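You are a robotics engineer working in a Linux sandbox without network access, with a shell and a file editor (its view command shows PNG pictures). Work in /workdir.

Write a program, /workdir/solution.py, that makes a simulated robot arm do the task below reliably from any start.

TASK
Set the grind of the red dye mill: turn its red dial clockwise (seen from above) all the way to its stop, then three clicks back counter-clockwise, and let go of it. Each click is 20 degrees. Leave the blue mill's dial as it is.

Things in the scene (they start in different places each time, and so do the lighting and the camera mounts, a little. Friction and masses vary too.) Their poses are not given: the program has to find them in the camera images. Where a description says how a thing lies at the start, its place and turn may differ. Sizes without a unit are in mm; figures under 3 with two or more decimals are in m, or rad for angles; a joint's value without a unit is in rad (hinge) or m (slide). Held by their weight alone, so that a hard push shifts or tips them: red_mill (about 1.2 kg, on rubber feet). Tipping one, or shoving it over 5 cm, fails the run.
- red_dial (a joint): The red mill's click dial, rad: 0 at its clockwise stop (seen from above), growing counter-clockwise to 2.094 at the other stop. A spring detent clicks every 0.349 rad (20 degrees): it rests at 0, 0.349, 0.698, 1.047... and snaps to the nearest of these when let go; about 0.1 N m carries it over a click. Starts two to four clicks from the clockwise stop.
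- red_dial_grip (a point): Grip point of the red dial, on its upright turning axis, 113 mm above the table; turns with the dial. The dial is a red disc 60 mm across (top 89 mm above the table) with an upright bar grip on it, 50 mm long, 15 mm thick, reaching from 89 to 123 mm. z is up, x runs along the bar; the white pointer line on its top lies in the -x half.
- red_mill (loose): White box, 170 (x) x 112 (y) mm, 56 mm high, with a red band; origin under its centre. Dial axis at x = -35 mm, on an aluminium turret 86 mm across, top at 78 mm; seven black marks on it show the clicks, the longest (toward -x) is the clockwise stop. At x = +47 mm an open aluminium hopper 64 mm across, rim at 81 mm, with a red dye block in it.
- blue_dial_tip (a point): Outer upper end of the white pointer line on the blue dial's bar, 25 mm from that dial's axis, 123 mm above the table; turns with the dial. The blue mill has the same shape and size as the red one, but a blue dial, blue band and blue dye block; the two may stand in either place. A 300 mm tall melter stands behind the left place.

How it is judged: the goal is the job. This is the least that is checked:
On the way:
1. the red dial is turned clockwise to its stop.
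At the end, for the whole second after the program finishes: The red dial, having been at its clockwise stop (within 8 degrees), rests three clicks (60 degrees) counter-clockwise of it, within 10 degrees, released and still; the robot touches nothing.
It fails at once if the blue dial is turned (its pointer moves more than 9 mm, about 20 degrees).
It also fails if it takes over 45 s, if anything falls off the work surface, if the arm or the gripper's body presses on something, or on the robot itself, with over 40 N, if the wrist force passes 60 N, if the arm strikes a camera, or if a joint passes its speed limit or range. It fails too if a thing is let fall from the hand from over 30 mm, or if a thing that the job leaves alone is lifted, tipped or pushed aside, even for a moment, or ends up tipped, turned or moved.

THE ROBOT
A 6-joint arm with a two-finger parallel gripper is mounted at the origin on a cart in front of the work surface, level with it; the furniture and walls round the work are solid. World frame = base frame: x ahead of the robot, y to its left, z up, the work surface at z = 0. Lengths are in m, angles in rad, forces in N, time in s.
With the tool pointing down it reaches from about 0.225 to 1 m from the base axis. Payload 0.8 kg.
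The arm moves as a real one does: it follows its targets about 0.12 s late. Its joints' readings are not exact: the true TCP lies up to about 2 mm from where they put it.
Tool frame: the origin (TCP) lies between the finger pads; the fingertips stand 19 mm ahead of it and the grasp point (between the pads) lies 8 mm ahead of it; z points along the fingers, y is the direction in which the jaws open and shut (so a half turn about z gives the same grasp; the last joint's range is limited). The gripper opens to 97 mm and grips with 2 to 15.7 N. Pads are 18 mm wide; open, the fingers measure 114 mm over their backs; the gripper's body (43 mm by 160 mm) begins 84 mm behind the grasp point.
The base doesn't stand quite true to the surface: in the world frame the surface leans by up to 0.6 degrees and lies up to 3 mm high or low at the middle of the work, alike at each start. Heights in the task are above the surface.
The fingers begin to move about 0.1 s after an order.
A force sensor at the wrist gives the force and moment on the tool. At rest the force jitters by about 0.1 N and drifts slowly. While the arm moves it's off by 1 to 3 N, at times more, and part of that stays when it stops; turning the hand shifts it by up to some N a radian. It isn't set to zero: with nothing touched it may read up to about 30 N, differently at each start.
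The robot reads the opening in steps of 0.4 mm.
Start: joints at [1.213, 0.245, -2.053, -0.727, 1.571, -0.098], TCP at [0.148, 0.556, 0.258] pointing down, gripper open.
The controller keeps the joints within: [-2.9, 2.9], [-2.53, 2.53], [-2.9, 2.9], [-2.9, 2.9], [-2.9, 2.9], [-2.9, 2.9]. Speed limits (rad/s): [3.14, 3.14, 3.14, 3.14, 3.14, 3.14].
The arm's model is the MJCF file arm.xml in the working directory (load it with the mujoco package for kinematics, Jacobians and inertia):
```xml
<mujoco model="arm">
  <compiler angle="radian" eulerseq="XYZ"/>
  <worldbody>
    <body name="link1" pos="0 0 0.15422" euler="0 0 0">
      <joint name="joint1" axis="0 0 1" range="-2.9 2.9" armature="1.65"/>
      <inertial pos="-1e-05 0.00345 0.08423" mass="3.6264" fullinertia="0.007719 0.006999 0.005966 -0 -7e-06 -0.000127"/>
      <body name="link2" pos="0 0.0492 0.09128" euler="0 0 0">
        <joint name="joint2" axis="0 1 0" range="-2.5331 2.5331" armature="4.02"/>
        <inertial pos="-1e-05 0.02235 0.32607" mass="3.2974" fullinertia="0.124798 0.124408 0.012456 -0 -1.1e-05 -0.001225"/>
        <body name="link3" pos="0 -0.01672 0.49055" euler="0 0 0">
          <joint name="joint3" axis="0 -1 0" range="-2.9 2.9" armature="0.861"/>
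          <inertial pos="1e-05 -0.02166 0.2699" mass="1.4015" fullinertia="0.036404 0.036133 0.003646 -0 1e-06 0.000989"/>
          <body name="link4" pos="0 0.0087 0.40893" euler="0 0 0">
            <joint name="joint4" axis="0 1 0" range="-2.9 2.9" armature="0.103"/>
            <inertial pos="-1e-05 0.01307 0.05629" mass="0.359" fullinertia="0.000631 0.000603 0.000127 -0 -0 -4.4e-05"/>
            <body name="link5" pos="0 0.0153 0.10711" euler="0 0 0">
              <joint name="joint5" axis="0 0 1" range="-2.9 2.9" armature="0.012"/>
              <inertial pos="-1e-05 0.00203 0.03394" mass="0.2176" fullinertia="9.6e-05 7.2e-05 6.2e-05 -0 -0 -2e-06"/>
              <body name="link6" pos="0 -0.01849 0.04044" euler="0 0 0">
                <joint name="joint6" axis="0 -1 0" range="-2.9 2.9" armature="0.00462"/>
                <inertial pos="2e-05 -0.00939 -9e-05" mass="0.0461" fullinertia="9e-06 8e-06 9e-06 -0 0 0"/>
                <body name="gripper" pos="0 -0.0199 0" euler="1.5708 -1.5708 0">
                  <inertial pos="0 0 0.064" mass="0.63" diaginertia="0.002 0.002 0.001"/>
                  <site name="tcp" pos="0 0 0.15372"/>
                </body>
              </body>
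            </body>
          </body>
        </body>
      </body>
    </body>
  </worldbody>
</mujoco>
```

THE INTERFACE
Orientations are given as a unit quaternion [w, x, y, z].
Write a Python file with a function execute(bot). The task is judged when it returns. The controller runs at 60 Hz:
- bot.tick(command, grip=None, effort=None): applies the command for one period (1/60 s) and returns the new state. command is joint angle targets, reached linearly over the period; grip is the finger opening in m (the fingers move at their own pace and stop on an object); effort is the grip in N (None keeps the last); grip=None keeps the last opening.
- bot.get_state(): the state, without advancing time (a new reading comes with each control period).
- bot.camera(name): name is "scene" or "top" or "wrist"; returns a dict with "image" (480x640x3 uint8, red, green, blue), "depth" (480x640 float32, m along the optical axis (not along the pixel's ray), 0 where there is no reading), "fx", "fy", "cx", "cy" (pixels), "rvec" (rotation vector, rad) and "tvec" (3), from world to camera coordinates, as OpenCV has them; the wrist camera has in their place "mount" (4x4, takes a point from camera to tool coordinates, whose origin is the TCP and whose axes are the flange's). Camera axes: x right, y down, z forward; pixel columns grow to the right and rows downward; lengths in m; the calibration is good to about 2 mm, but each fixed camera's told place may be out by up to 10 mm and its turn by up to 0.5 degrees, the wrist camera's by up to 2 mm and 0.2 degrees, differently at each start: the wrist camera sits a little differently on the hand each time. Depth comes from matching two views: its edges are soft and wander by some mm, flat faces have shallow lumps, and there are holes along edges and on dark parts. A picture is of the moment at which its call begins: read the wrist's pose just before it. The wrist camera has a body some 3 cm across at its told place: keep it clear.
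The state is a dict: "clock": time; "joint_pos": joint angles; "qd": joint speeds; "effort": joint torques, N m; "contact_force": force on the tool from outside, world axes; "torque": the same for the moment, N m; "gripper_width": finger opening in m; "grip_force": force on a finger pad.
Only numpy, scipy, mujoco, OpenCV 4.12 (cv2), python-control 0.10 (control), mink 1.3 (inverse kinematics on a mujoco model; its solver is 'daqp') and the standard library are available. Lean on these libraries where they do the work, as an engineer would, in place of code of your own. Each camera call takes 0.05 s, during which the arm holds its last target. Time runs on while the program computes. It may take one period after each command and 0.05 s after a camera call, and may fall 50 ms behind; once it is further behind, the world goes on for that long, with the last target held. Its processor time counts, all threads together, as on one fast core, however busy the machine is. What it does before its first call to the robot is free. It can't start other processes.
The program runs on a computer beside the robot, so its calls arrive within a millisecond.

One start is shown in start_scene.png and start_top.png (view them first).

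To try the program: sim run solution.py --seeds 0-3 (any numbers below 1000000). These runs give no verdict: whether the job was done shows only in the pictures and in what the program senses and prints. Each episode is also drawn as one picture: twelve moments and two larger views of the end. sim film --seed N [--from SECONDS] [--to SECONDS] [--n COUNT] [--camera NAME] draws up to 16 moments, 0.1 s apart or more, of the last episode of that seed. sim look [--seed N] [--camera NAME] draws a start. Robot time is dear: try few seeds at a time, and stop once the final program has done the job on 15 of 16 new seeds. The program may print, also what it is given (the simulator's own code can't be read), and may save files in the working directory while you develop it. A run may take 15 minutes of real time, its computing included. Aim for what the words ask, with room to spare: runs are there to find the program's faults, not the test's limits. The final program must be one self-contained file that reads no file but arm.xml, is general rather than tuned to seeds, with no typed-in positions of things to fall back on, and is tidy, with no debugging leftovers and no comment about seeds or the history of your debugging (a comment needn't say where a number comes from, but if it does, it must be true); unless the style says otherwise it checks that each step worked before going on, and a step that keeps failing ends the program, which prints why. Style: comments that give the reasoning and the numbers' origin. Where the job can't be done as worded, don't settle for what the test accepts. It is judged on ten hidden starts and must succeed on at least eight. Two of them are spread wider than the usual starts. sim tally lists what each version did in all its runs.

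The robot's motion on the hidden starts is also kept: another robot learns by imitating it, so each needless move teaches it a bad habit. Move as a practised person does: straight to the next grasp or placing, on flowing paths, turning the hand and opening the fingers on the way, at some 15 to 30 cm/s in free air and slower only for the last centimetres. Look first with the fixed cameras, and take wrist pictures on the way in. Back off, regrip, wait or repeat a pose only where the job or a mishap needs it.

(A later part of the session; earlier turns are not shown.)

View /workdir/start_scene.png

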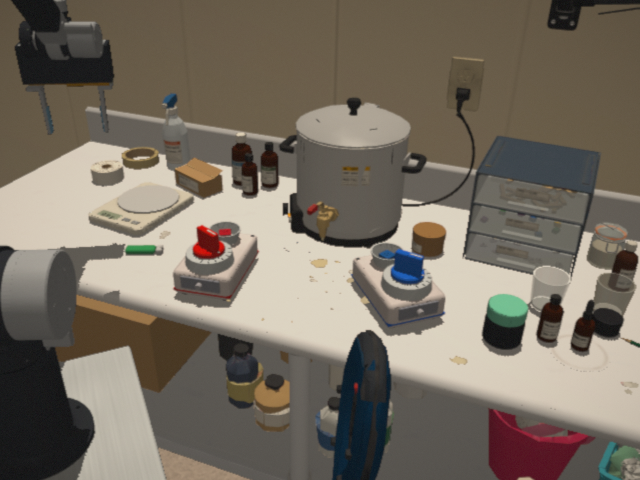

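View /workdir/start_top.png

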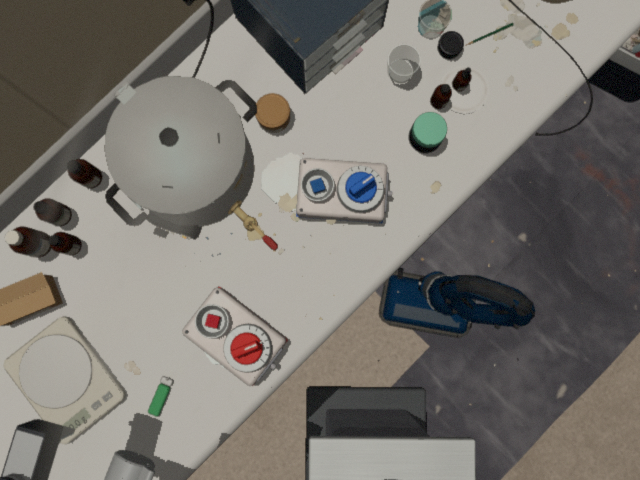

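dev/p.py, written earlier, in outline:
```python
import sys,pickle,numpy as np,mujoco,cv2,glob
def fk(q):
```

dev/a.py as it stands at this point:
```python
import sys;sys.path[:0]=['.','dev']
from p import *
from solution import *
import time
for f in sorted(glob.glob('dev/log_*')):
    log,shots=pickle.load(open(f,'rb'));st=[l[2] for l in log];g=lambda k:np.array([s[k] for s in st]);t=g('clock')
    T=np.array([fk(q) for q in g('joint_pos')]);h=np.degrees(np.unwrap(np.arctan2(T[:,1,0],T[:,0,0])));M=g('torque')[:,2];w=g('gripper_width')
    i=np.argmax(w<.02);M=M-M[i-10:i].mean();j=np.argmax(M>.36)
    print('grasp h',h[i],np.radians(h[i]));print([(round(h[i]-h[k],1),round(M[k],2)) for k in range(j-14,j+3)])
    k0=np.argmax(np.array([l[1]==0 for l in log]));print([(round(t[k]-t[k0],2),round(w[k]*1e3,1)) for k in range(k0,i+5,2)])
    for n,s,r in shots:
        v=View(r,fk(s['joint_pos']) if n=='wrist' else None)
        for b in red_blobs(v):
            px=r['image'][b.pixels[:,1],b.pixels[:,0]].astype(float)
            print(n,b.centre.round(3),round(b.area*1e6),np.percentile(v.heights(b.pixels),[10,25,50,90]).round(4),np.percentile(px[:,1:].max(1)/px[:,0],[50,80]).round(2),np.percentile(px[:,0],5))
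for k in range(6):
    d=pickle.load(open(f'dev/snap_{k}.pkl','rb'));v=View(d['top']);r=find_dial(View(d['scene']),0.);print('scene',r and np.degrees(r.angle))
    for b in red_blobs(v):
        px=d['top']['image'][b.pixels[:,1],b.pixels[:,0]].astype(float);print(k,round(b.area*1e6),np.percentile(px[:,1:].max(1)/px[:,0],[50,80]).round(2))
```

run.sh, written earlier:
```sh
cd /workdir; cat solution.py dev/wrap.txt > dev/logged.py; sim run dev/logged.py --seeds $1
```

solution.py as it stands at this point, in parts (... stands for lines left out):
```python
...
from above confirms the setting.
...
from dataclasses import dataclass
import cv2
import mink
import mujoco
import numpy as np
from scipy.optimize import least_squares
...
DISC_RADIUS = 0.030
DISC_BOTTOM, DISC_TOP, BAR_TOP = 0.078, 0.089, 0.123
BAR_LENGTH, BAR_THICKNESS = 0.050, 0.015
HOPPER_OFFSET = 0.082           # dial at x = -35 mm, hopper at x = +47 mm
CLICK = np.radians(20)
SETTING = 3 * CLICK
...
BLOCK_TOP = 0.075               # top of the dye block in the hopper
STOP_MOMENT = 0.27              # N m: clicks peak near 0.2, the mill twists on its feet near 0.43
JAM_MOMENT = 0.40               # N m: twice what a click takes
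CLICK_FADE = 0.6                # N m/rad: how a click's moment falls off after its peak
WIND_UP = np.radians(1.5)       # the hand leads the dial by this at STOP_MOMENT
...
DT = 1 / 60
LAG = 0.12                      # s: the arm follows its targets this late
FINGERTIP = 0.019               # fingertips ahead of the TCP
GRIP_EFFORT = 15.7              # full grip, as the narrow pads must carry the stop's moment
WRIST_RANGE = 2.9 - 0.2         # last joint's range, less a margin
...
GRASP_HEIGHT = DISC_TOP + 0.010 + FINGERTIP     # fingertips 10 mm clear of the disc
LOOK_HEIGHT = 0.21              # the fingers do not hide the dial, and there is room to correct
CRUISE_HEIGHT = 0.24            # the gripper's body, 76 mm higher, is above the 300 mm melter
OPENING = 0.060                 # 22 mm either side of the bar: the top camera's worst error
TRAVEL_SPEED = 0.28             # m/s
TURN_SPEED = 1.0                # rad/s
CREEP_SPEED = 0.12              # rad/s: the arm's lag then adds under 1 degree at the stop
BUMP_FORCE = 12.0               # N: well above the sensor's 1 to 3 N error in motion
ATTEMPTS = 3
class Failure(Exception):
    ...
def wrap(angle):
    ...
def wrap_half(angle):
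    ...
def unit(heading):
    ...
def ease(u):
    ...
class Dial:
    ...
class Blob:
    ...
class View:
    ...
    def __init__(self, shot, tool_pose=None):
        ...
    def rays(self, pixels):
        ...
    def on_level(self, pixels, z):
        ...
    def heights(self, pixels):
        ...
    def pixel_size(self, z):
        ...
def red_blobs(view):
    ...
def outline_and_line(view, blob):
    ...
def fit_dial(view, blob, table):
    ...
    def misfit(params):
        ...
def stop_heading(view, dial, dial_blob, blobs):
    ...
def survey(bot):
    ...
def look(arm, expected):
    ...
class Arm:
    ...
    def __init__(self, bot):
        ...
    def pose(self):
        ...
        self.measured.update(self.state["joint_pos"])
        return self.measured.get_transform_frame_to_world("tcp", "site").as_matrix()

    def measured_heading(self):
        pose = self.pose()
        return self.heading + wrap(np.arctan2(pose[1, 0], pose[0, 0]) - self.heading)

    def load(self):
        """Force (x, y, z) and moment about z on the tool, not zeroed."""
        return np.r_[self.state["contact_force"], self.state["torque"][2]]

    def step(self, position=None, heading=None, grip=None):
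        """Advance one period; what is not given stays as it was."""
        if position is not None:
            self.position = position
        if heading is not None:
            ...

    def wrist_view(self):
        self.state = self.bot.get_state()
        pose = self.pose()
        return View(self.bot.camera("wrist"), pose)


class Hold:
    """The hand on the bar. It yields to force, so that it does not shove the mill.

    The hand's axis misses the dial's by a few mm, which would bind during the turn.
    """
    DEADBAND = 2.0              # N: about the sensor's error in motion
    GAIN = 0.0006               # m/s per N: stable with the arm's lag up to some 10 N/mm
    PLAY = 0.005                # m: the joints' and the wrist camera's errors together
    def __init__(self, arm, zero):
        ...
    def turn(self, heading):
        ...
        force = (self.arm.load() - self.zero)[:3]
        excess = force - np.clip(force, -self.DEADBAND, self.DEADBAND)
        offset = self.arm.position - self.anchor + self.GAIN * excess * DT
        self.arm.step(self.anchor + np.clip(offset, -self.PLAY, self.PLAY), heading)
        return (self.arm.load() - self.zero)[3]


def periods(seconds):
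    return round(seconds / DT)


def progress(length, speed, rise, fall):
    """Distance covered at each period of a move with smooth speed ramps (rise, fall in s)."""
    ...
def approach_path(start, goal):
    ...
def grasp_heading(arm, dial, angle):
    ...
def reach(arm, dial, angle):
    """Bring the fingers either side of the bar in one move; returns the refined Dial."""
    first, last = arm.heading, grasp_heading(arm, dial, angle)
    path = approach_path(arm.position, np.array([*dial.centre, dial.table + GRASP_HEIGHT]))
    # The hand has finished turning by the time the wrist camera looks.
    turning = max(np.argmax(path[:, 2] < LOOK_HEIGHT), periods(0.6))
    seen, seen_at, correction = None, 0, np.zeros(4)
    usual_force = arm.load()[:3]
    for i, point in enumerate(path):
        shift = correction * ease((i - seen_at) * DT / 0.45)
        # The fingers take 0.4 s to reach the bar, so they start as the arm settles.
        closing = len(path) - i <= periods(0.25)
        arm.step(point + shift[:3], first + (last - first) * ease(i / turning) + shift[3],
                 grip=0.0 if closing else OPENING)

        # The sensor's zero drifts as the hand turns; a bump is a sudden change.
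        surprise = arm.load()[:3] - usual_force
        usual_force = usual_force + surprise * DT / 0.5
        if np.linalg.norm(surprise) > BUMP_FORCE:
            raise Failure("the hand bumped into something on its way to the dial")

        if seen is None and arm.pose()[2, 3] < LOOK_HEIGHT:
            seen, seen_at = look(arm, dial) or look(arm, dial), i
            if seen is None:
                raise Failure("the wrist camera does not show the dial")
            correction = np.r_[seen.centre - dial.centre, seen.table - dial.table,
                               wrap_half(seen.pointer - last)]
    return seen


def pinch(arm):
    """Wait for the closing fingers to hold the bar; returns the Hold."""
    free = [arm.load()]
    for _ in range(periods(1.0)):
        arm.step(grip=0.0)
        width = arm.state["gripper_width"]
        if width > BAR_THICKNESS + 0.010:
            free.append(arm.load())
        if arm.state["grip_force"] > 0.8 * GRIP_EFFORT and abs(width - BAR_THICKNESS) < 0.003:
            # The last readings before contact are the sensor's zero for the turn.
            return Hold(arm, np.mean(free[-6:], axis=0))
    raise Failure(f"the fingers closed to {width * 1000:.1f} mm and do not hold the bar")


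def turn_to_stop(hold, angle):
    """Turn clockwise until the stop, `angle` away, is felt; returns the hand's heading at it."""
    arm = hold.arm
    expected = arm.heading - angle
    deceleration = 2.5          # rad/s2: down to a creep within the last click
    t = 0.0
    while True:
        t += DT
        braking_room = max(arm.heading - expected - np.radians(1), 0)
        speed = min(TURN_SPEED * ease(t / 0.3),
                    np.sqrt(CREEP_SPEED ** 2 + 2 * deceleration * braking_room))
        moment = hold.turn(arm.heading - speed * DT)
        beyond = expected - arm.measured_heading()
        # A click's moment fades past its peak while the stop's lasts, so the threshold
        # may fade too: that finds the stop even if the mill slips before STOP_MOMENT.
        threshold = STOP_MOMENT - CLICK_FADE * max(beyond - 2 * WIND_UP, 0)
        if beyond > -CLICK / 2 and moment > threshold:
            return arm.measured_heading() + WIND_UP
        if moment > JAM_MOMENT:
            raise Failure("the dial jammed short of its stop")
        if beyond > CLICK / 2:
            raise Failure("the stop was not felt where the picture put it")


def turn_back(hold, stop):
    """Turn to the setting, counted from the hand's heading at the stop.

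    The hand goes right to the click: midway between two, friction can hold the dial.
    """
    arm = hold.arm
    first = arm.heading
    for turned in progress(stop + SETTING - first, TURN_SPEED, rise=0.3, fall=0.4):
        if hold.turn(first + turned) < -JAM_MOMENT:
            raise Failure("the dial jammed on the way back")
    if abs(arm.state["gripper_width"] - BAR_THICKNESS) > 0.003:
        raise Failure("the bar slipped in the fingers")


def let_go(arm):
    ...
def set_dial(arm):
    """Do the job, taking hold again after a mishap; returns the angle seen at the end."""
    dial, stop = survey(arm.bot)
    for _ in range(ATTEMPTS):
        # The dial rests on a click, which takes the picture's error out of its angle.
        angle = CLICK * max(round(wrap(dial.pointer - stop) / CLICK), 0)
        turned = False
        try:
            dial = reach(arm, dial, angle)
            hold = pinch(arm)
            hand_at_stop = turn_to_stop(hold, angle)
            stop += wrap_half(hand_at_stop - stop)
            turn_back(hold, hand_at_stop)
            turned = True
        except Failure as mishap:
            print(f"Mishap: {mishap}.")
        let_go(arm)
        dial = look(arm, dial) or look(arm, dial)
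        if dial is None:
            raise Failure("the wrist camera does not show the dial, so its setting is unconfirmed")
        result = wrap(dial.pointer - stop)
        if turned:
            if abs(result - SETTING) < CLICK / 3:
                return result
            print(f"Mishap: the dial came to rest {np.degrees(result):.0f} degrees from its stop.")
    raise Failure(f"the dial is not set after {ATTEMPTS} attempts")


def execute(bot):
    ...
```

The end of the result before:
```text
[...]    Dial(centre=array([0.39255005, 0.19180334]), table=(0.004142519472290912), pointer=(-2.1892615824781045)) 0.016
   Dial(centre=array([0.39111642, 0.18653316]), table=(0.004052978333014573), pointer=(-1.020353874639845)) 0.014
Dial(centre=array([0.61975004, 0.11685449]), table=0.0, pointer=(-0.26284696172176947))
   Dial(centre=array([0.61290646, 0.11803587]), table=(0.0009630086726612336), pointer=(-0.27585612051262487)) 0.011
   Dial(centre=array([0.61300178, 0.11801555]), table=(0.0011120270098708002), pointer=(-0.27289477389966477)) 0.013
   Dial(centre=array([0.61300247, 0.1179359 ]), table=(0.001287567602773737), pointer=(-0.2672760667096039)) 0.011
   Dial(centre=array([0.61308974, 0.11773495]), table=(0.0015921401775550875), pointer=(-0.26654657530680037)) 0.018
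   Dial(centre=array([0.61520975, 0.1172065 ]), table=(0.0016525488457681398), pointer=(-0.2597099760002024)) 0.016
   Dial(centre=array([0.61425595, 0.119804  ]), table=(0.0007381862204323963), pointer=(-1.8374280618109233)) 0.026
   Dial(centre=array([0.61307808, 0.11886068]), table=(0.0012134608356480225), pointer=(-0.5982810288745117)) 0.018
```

```bash
cd /workdir; mkdir -p dev/old; mv dev/log_* dev/old; sh dev/run.sh 1-4; python3 dev/p.py 4
```

View /workdir/dev/plot.png

View /workdir/dev/shots.png

```text
seed 1: ran (9.43 s)
  peaks (forces smoothed over 0.04 s; joint_speed as a share of its limit): {'wrist_N': 17.7, 'joint_speed': 0.35}
  printed:
    Done: the red dial rests 59.9 degrees from its stop.
    dev/log_1799225489486837890.pkl
seed 2: ran (15.05 s)
  peaks (forces smoothed over 0.04 s; joint_speed as a share of its limit): {'wrist_N': 20.38, 'joint_speed': 0.37}
  printed:
    Mishap: the stop was not felt where the picture put it.
    Done: the red dial rests 58.6 degrees from its stop.
    dev/log_1799225500502755016.pkl
seed 3: ran (8.17 s)
  peaks (forces smoothed over 0.04 s; joint_speed as a share of its limit): {'wrist_N': 14.11, 'joint_speed': 0.33}
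  printed:
    Done: the red dial rests 59.7 degrees from its stop.
    dev/log_1799225487099032072.pkl
seed 4: ran (9.98 s)
  peaks (forces smoothed over 0.04 s; joint_speed as a share of its limit): {'wrist_N': 14.08, 'joint_speed': 0.4}
  printed:
    Done: the red dial rests 59.4 degrees from its stop.
    dev/log_1799225491100518961.pkl
seed 1 drawn, picture: /workdir/pics/film_12_1.png
seed 2 drawn, picture: /workdir/pics/film_12_2.png
seed 3 drawn, picture: /workdir/pics/film_12_3.png
seed 4 drawn, picture: /workdir/pics/film_12_4.png
4 run
```

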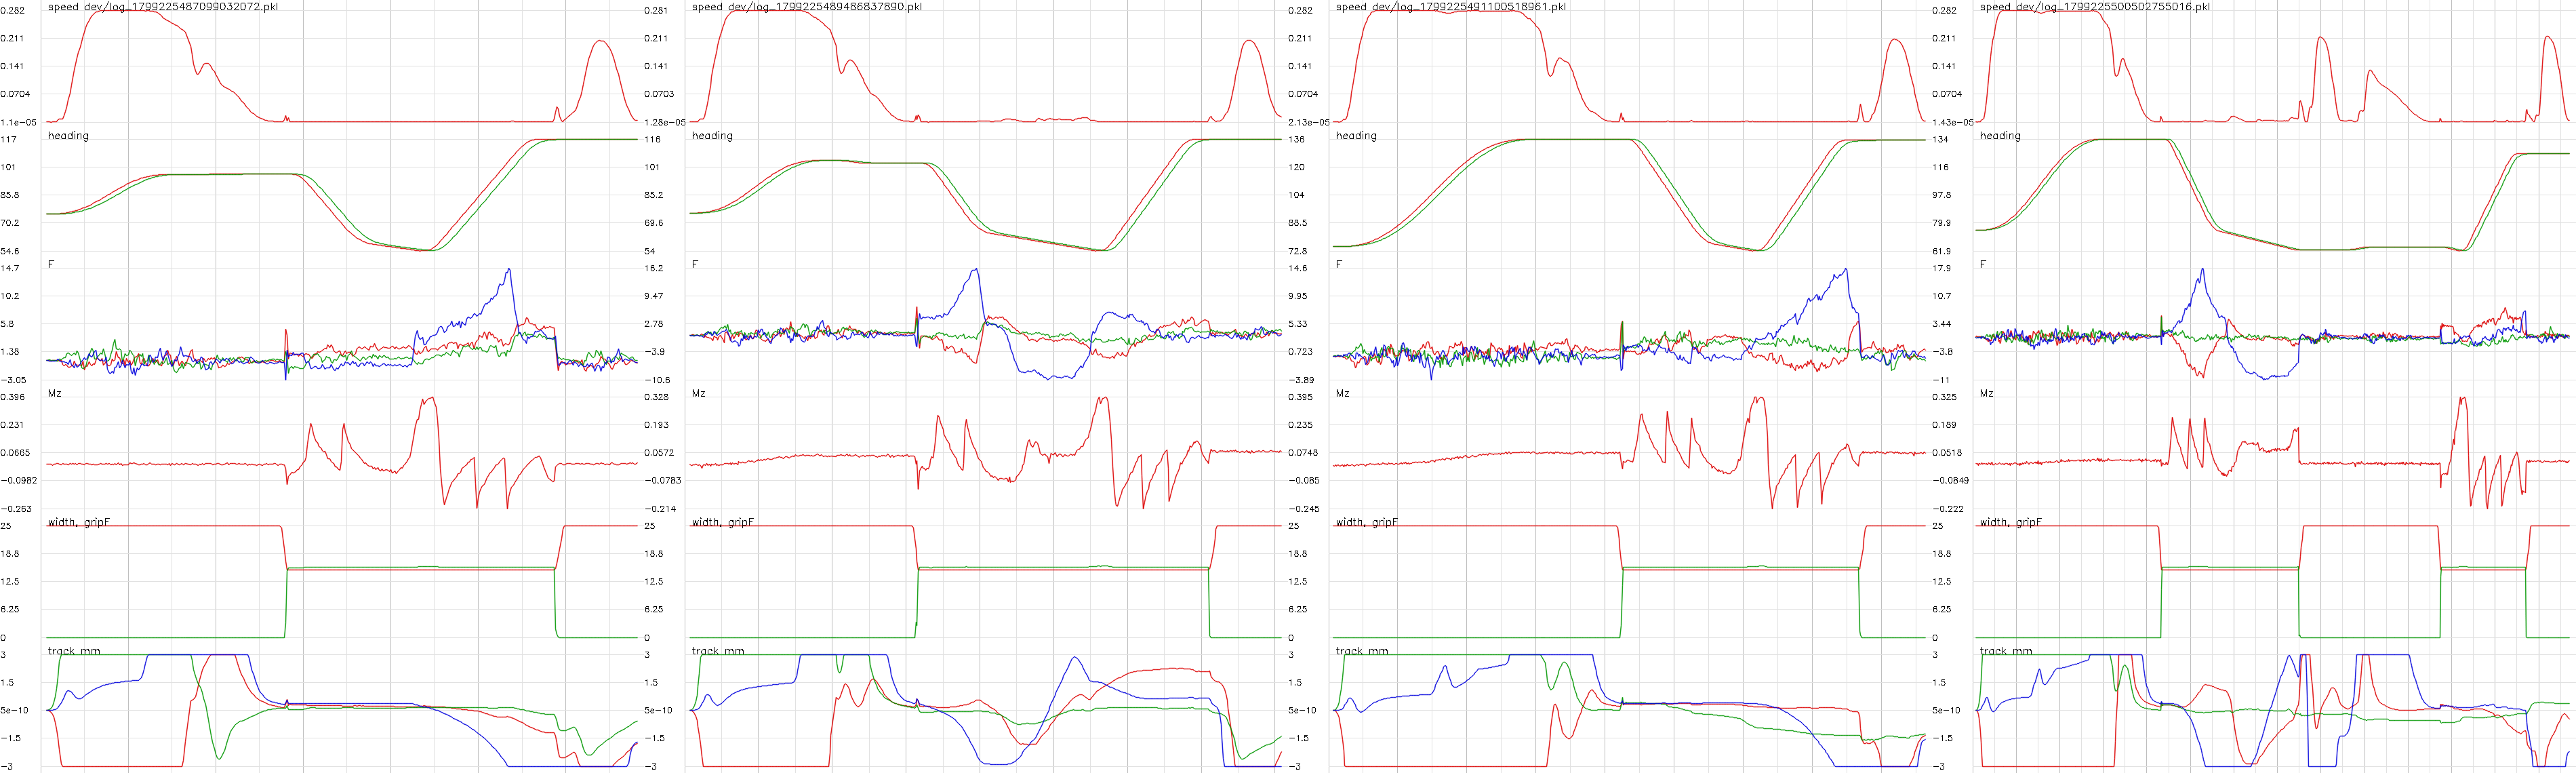

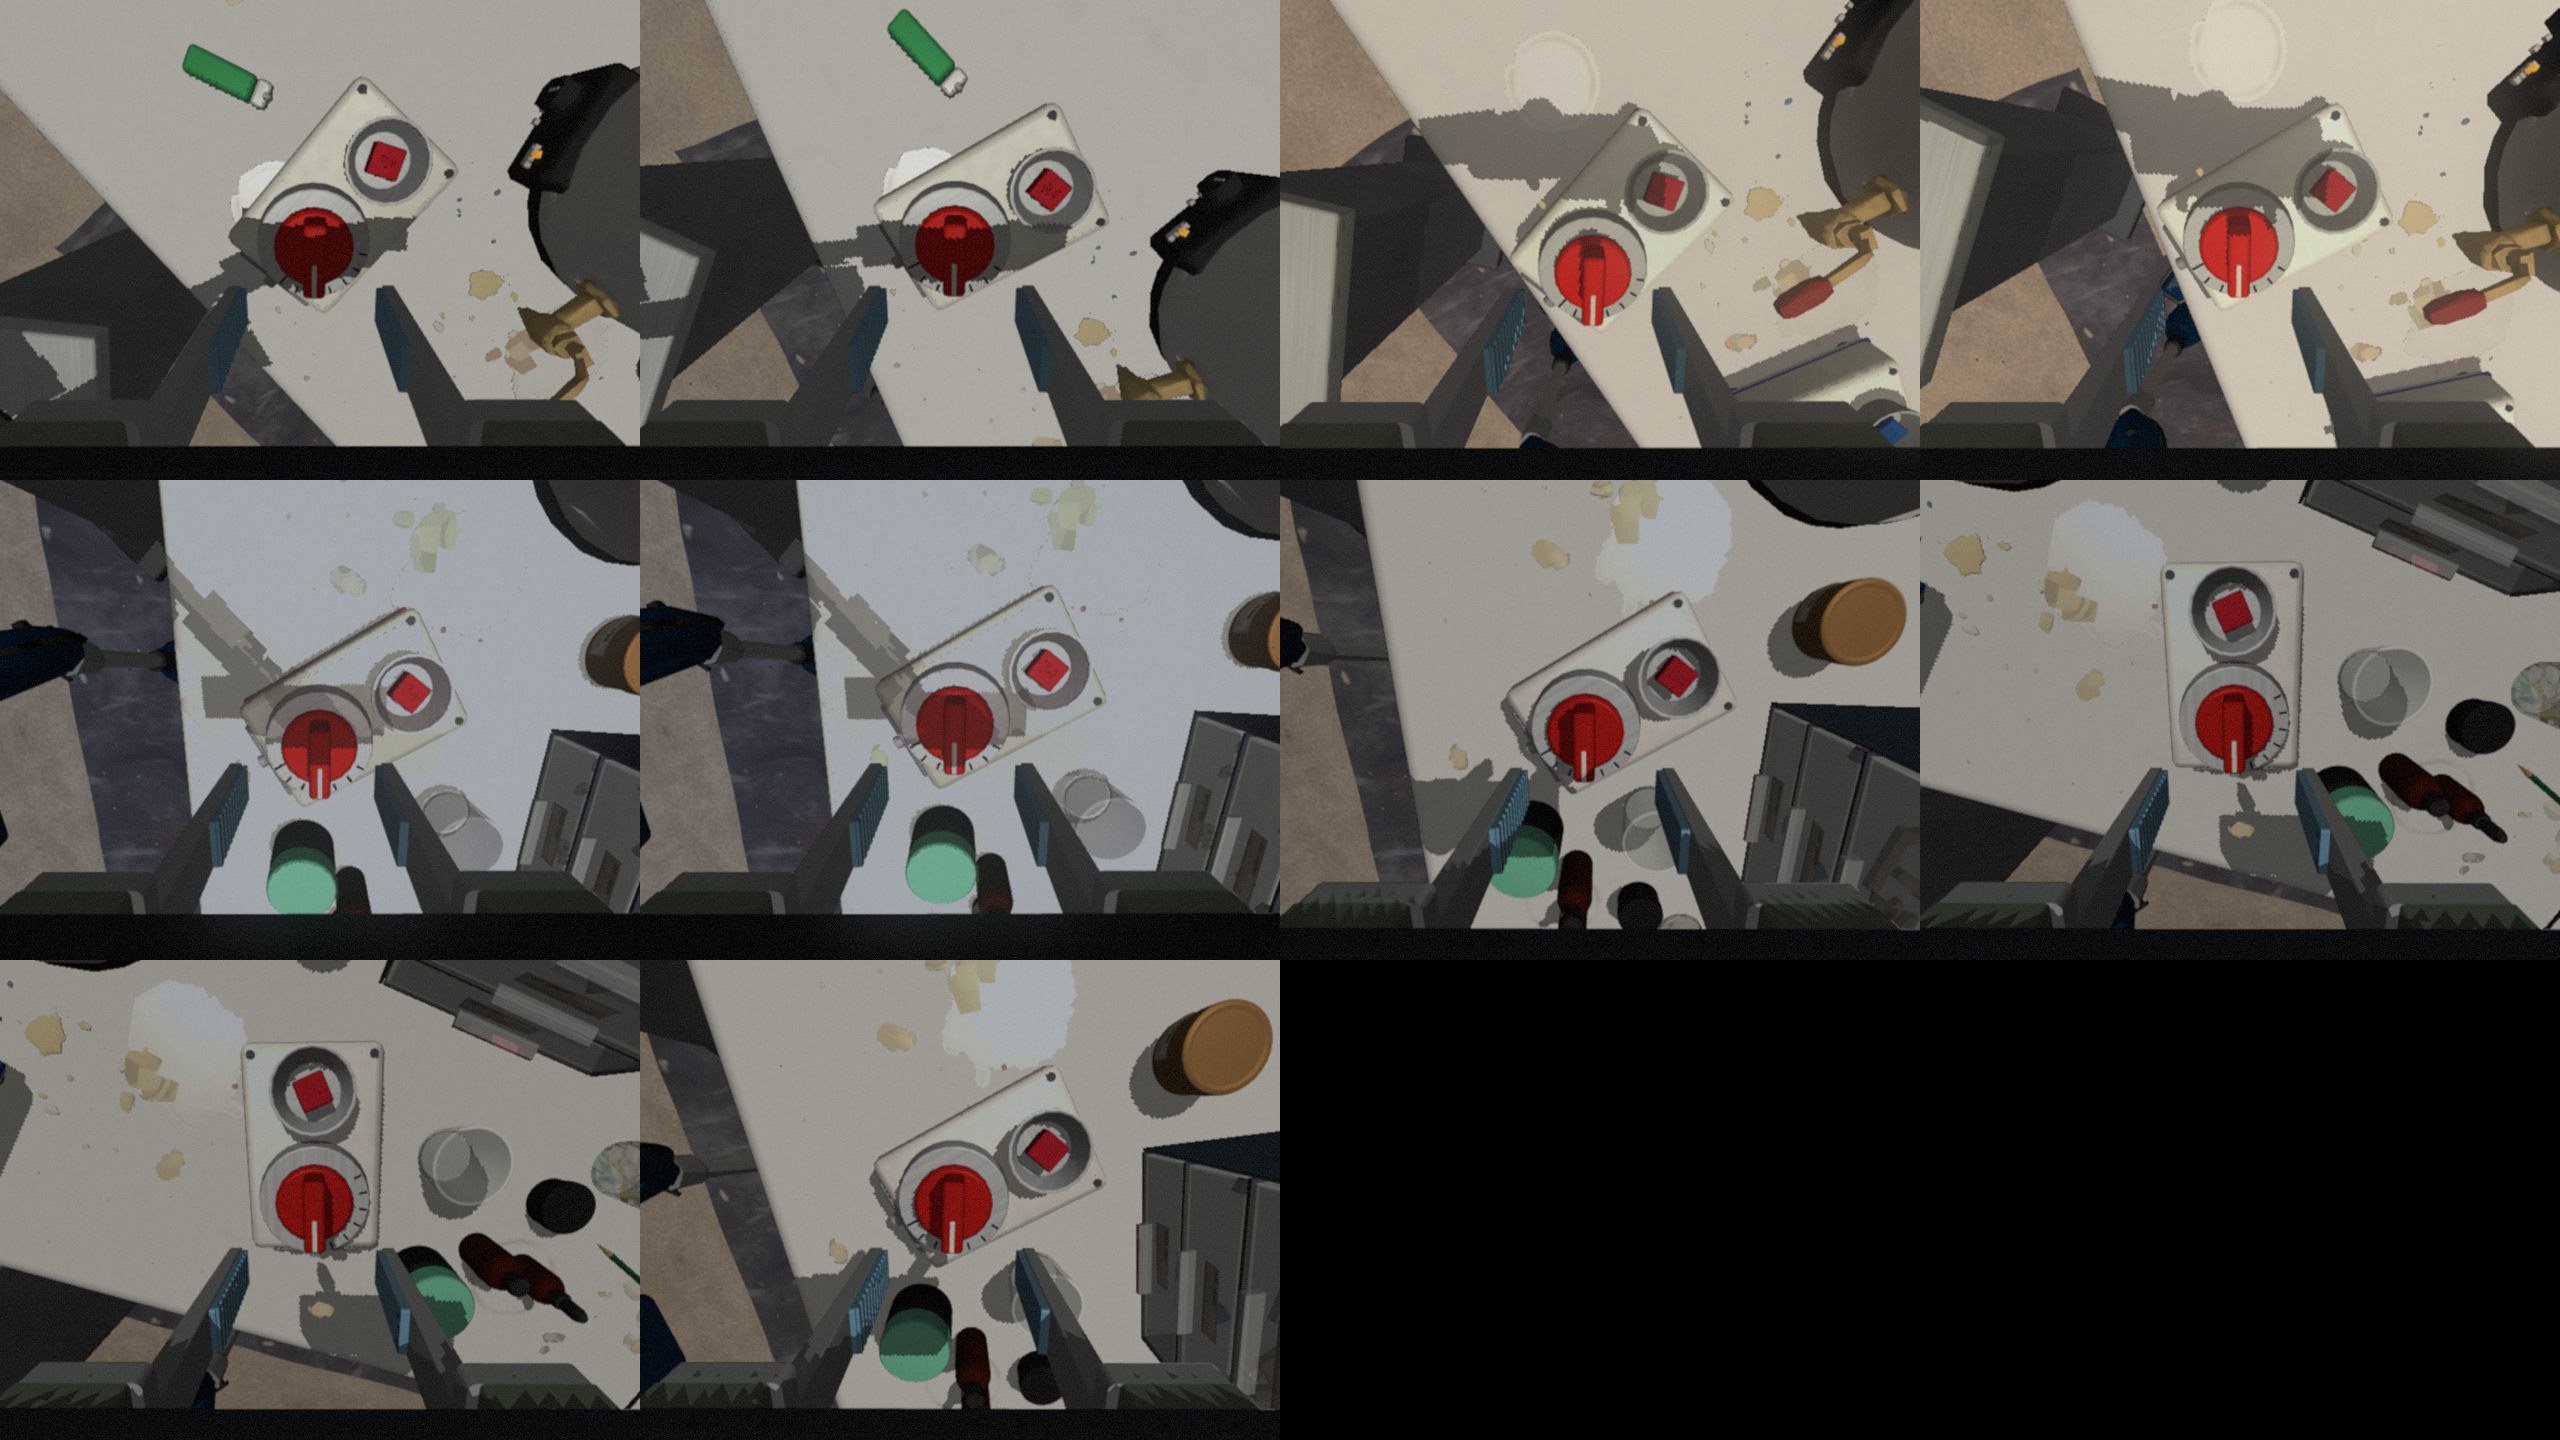

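```bash
cd /workdir; python3 - <<'E'
s=open('solution.py').read()
a=s.index('class Hold:');b=s.index('def periods')
s=s[:a]+s[b:]
def r(x,y):
    global s
    assert x in s,x
    s=s.replace(x,y)
r('''    def load(self):
        """Force (x, y, z) and moment about z on the tool, not zeroed."""
        return np.r_[self.state["contact_force"], self.state["torque"][2]]
''','''    def moment(self):
        """Counter-clockwise moment on the hand, not zeroed."""
        return self.state["torque"][2]
''')
r('arm.load()[:3]','arm.state["contact_force"]')
r('hold the bar; returns the Hold."""\n    free = [arm.load()]','hold the bar; returns the moment sensor\'s zero."""\n    free = [arm.moment()]')
r('free.append(arm.load())','free.append(arm.moment())')
r('''            # The last readings before contact are the sensor's zero for the turn.
            return Hold(arm, np.mean(free[-6:], axis=0))''','''            return np.mean(free[-6:])       # the last readings before contact''')
r('''def turn_to_stop(hold, angle):
    """Turn clockwise until the stop, `angle` away, is felt; returns the hand's heading at it."""
    arm = hold.arm
''','''def turn_to_stop(arm, zero, angle):
    """Turn clockwise until the stop, `angle` away, is felt; returns the hand's heading at it.

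    The TCP stays put: any rise would take weight off the feet that keep the mill still.
    """
''')
r('arm.heading - expected - np.radians(1), 0','arm.heading - expected, 0')
r('moment = hold.turn(arm.heading - speed * DT)','arm.step(heading=arm.heading - speed * DT)\n        moment = arm.moment() - zero')
r('def turn_back(hold, stop)','def turn_back(arm, zero, stop)')
r('    arm = hold.arm\n','')
r('        if hold.turn(first + turned) < -JAM_MOMENT:','        arm.step(heading=first + turned)\n        if arm.moment() - zero < -JAM_MOMENT:')
r('hold = pinch','zero = pinch');r('turn_to_stop(hold,','turn_to_stop(arm, zero,');r('turn_back(hold,','turn_back(arm, zero,')
open('solution.py','w').write(s)
E
cat > dev/m.py <<'E'
import sys;sys.path[:0]=['.','dev']
from p import *
from solution import *
class B:
    def __init__(s,r,q=None):s.r=r;s.q=q
    def camera(s,n):return s.r
    def wrist_view(s):return View(s.r,fk(s.q))
for f in sorted(glob.glob('dev/log_*'))[-int(sys.argv[1]):]:
    log,shots=pickle.load(open(f,'rb'));r,stop=survey(B(shots[0][2]));o=[]
    for n,st,sh in (shots[1],shots[-1]):
        b=B(sh,st['joint_pos']);x=look(b,r);v=b.wrist_view();bl=red_blobs(v);db=min(bl,key=lambda k:np.linalg.norm(k.centre-x.centre))
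        o.append((x,stop_heading(v,x,db,bl) or np.nan))
    st=[l[2] for l in log];g=lambda k:np.array([s[k] for s in st]);w=g('gripper_width');i=np.argmax(w<.022);M=g('torque')[:,2];M=M-M[i-8:i-2].mean()
    h=np.degrees(np.unwrap([np.arctan2(*fk(q)[[1,0],0]) for q in g('joint_pos')]));j=i+h[i:].argmin();F=g('contact_force');F=(F-F[i-8:i-2].mean(0))[w<.017]
    D=np.degrees
    print(f[-9:-4],r.centre.round(2),'start %.1f toperr %.0fmm | turned %.1f click %.2f stop %.2f | Fxy %.1f Fz %.1f..%.1f | moved %.1fmm %.1fdeg | end vs block %.1f | q6 %.2f shots %d'%(D(wrap(r.pointer-stop)),1e3*np.linalg.norm(r.centre-o[0][0].centre),h[i]-h[j],M[i:j][h[i:j]>h[j]+10].max(),M.max(),np.linalg.norm(F[:,:2],axis=1).max(),F[:,2].min(),F[:,2].max(),1e3*np.linalg.norm(o[0][0].centre-o[1][0].centre),D(o[1][1]-o[0][1]),D(wrap(o[1][0].pointer-o[1][1])),abs(g('joint_pos')[:,5]).max(),len(shots)))
E
mv dev/log_* dev/old; sh dev/run.sh 1-2;sh dev/run.sh 5-6; python3 dev/p.py 4; python3 dev/m.py 4
```

View /workdir/dev/plot.png

```text
seed 1: ran (8.52 s)
  peaks (forces smoothed over 0.04 s; joint_speed as a share of its limit): {'wrist_N': 16.04, 'joint_speed': 0.35}
  printed:
    Done: the red dial rests 59.9 degrees from its stop.
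    dev/log_1799225564506256277.pkl
seed 2: ran (9.83 s)
  peaks (forces smoothed over 0.04 s; joint_speed as a share of its limit): {'wrist_N': 16.41, 'joint_speed': 0.37}
  printed:
    Done: the red dial rests 59.4 degrees from its stop.
    dev/log_1799225566462876732.pkl
seed 1 drawn, picture: /workdir/pics/film_14_1.png
seed 2 drawn, picture: /workdir/pics/film_14_2.png
2 run
seed 5: ran (13.48 s)
  peaks (forces smoothed over 0.04 s; joint_speed as a share of its limit): {'wrist_N': 22.98, 'joint_speed': 0.51}
  printed:
    Mishap: the stop was not felt where the picture put it.
    Done: the red dial rests 58.8 degrees from its stop.
    dev/log_1799225596975355313.pkl
seed 6: ran (14.47 s)
  peaks (forces smoothed over 0.04 s; joint_speed as a share of its limit): {'wrist_N': 13.96, 'joint_speed': 0.37}
  printed:
    Mishap: the stop was not felt where the picture put it.
    Done: the red dial rests 59.1 degrees from its stop.
    dev/log_1799225600132708471.pkl
seed 5 drawn, picture: /workdir/pics/film_16_5.png
seed 6 drawn, picture: /workdir/pics/film_16_6.png
2 run
56277 [0.39 0.2 ] start 41.8 toperr 15mm | turned 42.9 click 0.19 stop 0.34 | Fxy 8.7 Fz -2.7..14.4 | moved 2.6mm -0.9deg | end vs block 61.4 | q6 1.82 shots 3
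76732 [0.71 0.05] start 58.8 toperr 9mm | turned 61.3 click 0.21 stop 0.37 | Fxy 11.7 Fz -2.0..13.2 | moved 0.7mm -0.1deg | end vs block 59.5 | q6 2.37 shots 3
55313 [0.32 0.33] start 80.1 toperr 1mm | turned 91.2 click 0.19 stop 0.31 | Fxy 14.0 Fz -3.3..19.8 | moved 0.8mm -8.5deg | end vs block 62.3 | q6 2.41 shots 5
08471 [ 0.59 -0.02] start 40.8 toperr 3mm | turned 50.9 click 0.18 stop 0.22 | Fxy 7.1 Fz -2.0..11.7 | moved 1.3mm -8.6deg | end vs block 59.8 | q6 2.45 shots 5
```

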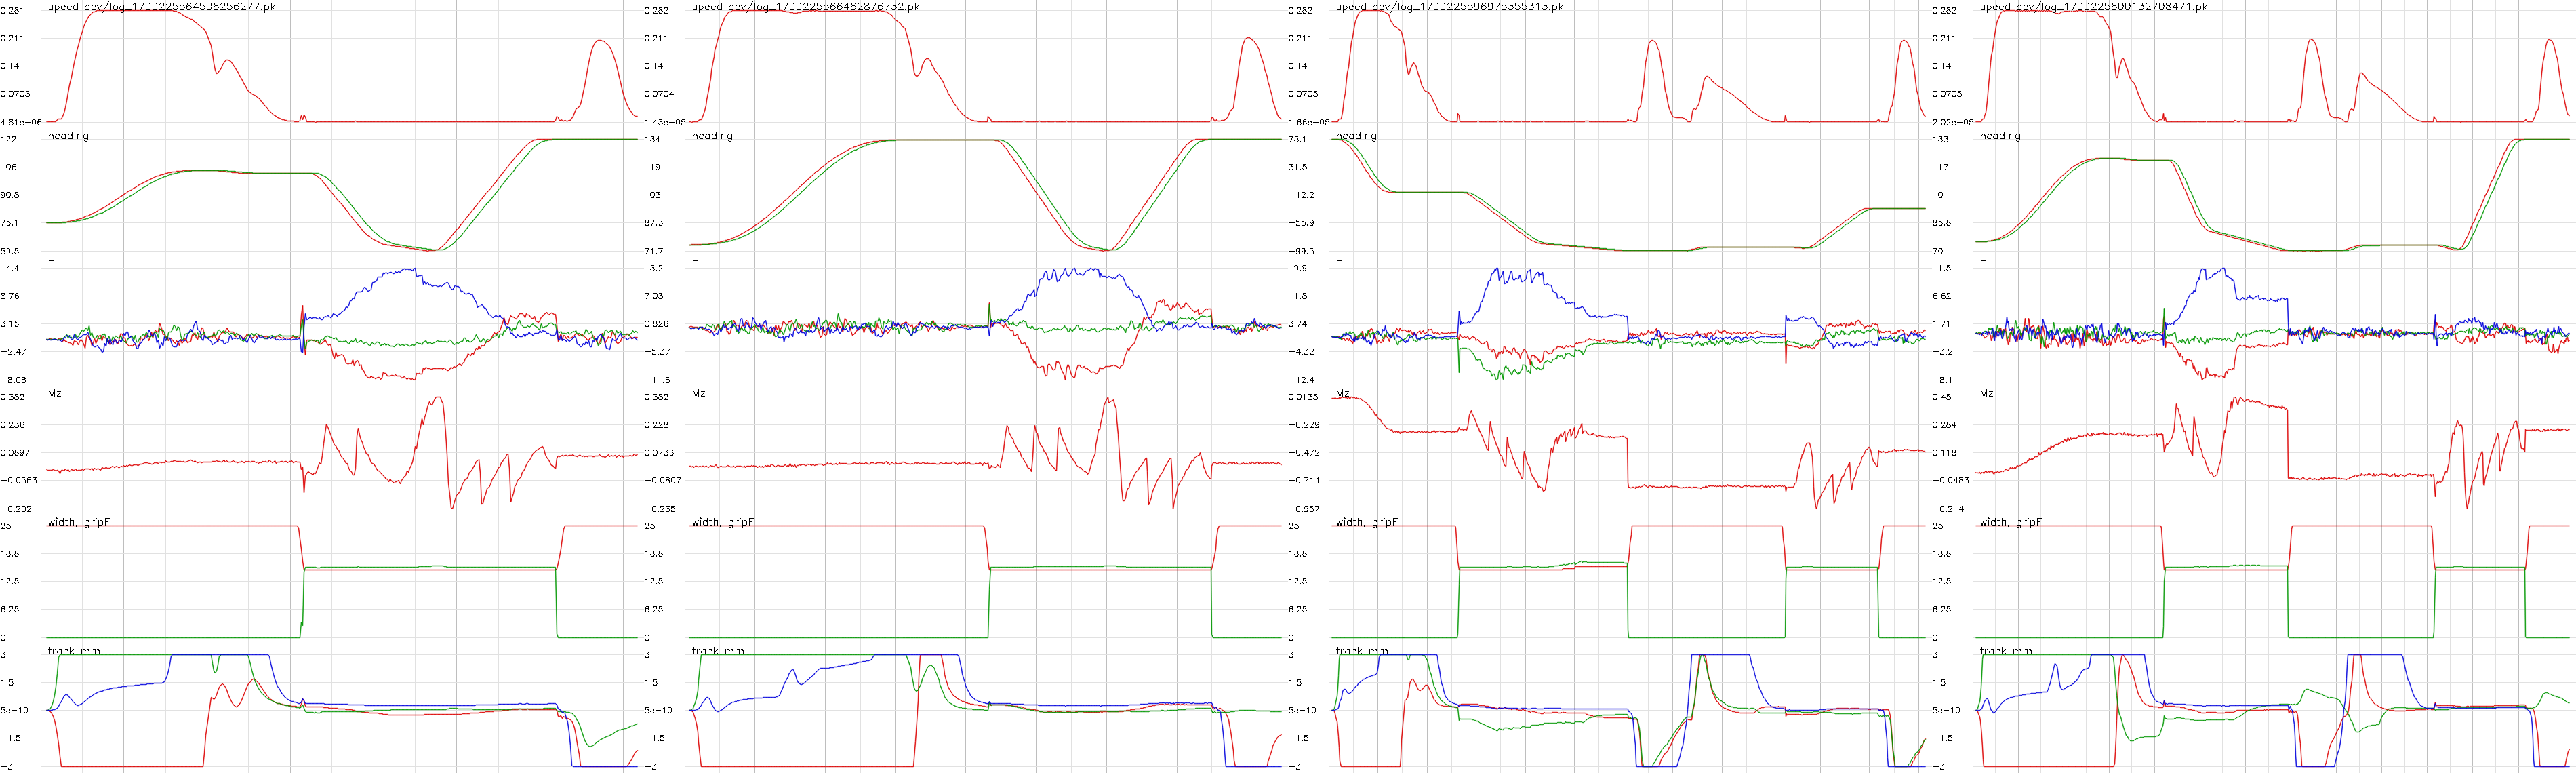

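```bash
cd /workdir; cat > dev/a.py <<'E'
import sys;sys.path[:0]=['.','dev']
from p import *
from solution import *
class B:
    def __init__(s,r,q=None):s.r=r;s.q=q
    def camera(s,n):return s.r
    def wrist_view(s):return View(s.r,fk(s.q))
O=[]
for f in sorted(glob.glob('dev/old/log_*'))+sorted(glob.glob('dev/log_*')):
    log,shots=pickle.load(open(f,'rb'));st=[l[2] for l in log];g=lambda k:np.array([s[k] for s in st])
    h=np.degrees(np.unwrap([np.arctan2(*fk(q)[[1,0],0]) for q in g('joint_pos')]));M=g('torque')[:,2];w=g('gripper_width')
    i=np.argmax(w<.016)+3;e=i+np.argmax(w[i:]>.018);j=i+h[i:e].argmin();a=h[i]-h[i:j+1];m_=M[i:j+1]
    rise=np.array([m_[k]-m_[:k+1][a[:k+1]>a[k]-10].min() for k in range(len(a))]);N=int((a[-1]+3)//20)*20
    back=[(M[j:k+1][h[j:k+1]>h[k]-10].max()-M[k]) for k in range(j,e) if h[k]>h[j]+15]
    print(f[-9:-4],N,'clicks',[round(rise[abs(a-c-2)<6].max(),2) for c in range(0,N,20)],'stop',np.interp(N+np.array([-1,0,.5,1,1.5,2,2.5,3,4,6]),np.maximum.accumulate(a),rise,right=np.nan).round(2),'back',back and round(max(back),2))
    r,_=survey(B(shots[0][2]));b=B(shots[1][2],shots[1][1]['joint_pos']);x=look(b,r);v=b.wrist_view();s=v.shot
    def pr(P):
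        c=(P-v.origin)@v.rotation;return c[:,:2]/c[:,2:]*s['fx']+[s['cx'],s['cy']]
    c0=pr(np.array([[*x.centre,.095]]))[0].astype(int)-64;im=cv2.resize(s['image'][c0[1]:c0[1]+128,c0[0]:c0[0]+128,::-1],None,fx=3,fy=3,interpolation=0)
    t=np.linspace(0,6.28,50);u=unit(x.pointer);n=unit(x.pointer+np.pi/2)
    for xy,z in((x.centre+.03*unit(t).T,.089),(x.centre+.043*unit(t).T,.078),(np.array([x.centre+.025*p*u+.0075*q*n for p,q in((1,1),(1,-1),(-1,-1),(-1,1))]),.123)):
        cv2.polylines(im,[np.int32((pr(np.c_[xy,np.full(len(xy),z+x.table)])-c0+.5)*3)],1,(0,255,0))
    O.append(im)
cv2.imwrite('dev/o.png',np.vstack([np.hstack(O[:5]),np.hstack(O[5:10])]))
E
python3 dev/a.py | sed 's/np.float64//g'
```

View /workdir/dev/o.png

```text
17333 40 clicks [(0.2), (0.24)] stop [0.   0.07 0.17 0.32 0.39 0.44 0.48 0.5  0.49 0.54] back 0.25
12875 80 clicks [(0.23), (0.26), (0.24), (0.24)] stop [0.   0.   0.01 0.08 0.22 0.26 0.36 0.39 0.42 0.35] back 0.25
32072 40 clicks [(0.29), (0.28)] stop [0.   0.   0.03 0.07 0.21 0.4   nan  nan  nan  nan] back 0.3
37890 40 clicks [(0.27), (0.24)] stop [0.01 0.01 0.01 0.04 0.1  0.2  0.2  0.15 0.13 0.13] back 0.26
18961 60 clicks [(0.28), (0.29), (0.29)] stop [0.   0.01 0.04 0.12 0.3  0.4  0.41  nan  nan  nan] back 0.3
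55016 60 clicks [(0.23), (0.25), (0.24)] stop [0.   0.03 0.05 0.09 0.15 0.17 0.17 0.16 0.16 0.12] back []
56277 40 clicks [(0.27), (0.24)] stop [0.01 0.01 0.03 0.07 0.19 0.33 0.43  nan  nan  nan] back 0.25
76732 60 clicks [(0.23), (0.26), (0.24)] stop [0.01 0.11 0.25 0.39  nan  nan  nan  nan  nan  nan] back 0.28
55313 80 clicks [(0.17), (0.25), (0.25), (0.24)] stop [0.04 0.31 0.39 0.43 0.5  0.52 0.5  0.49 0.53 0.5 ] back []
08471 40 clicks [(0.24), (0.23)] stop [0.   0.01 0.06 0.15 0.29 0.39 0.44 0.45 0.45 0.44] back []
```

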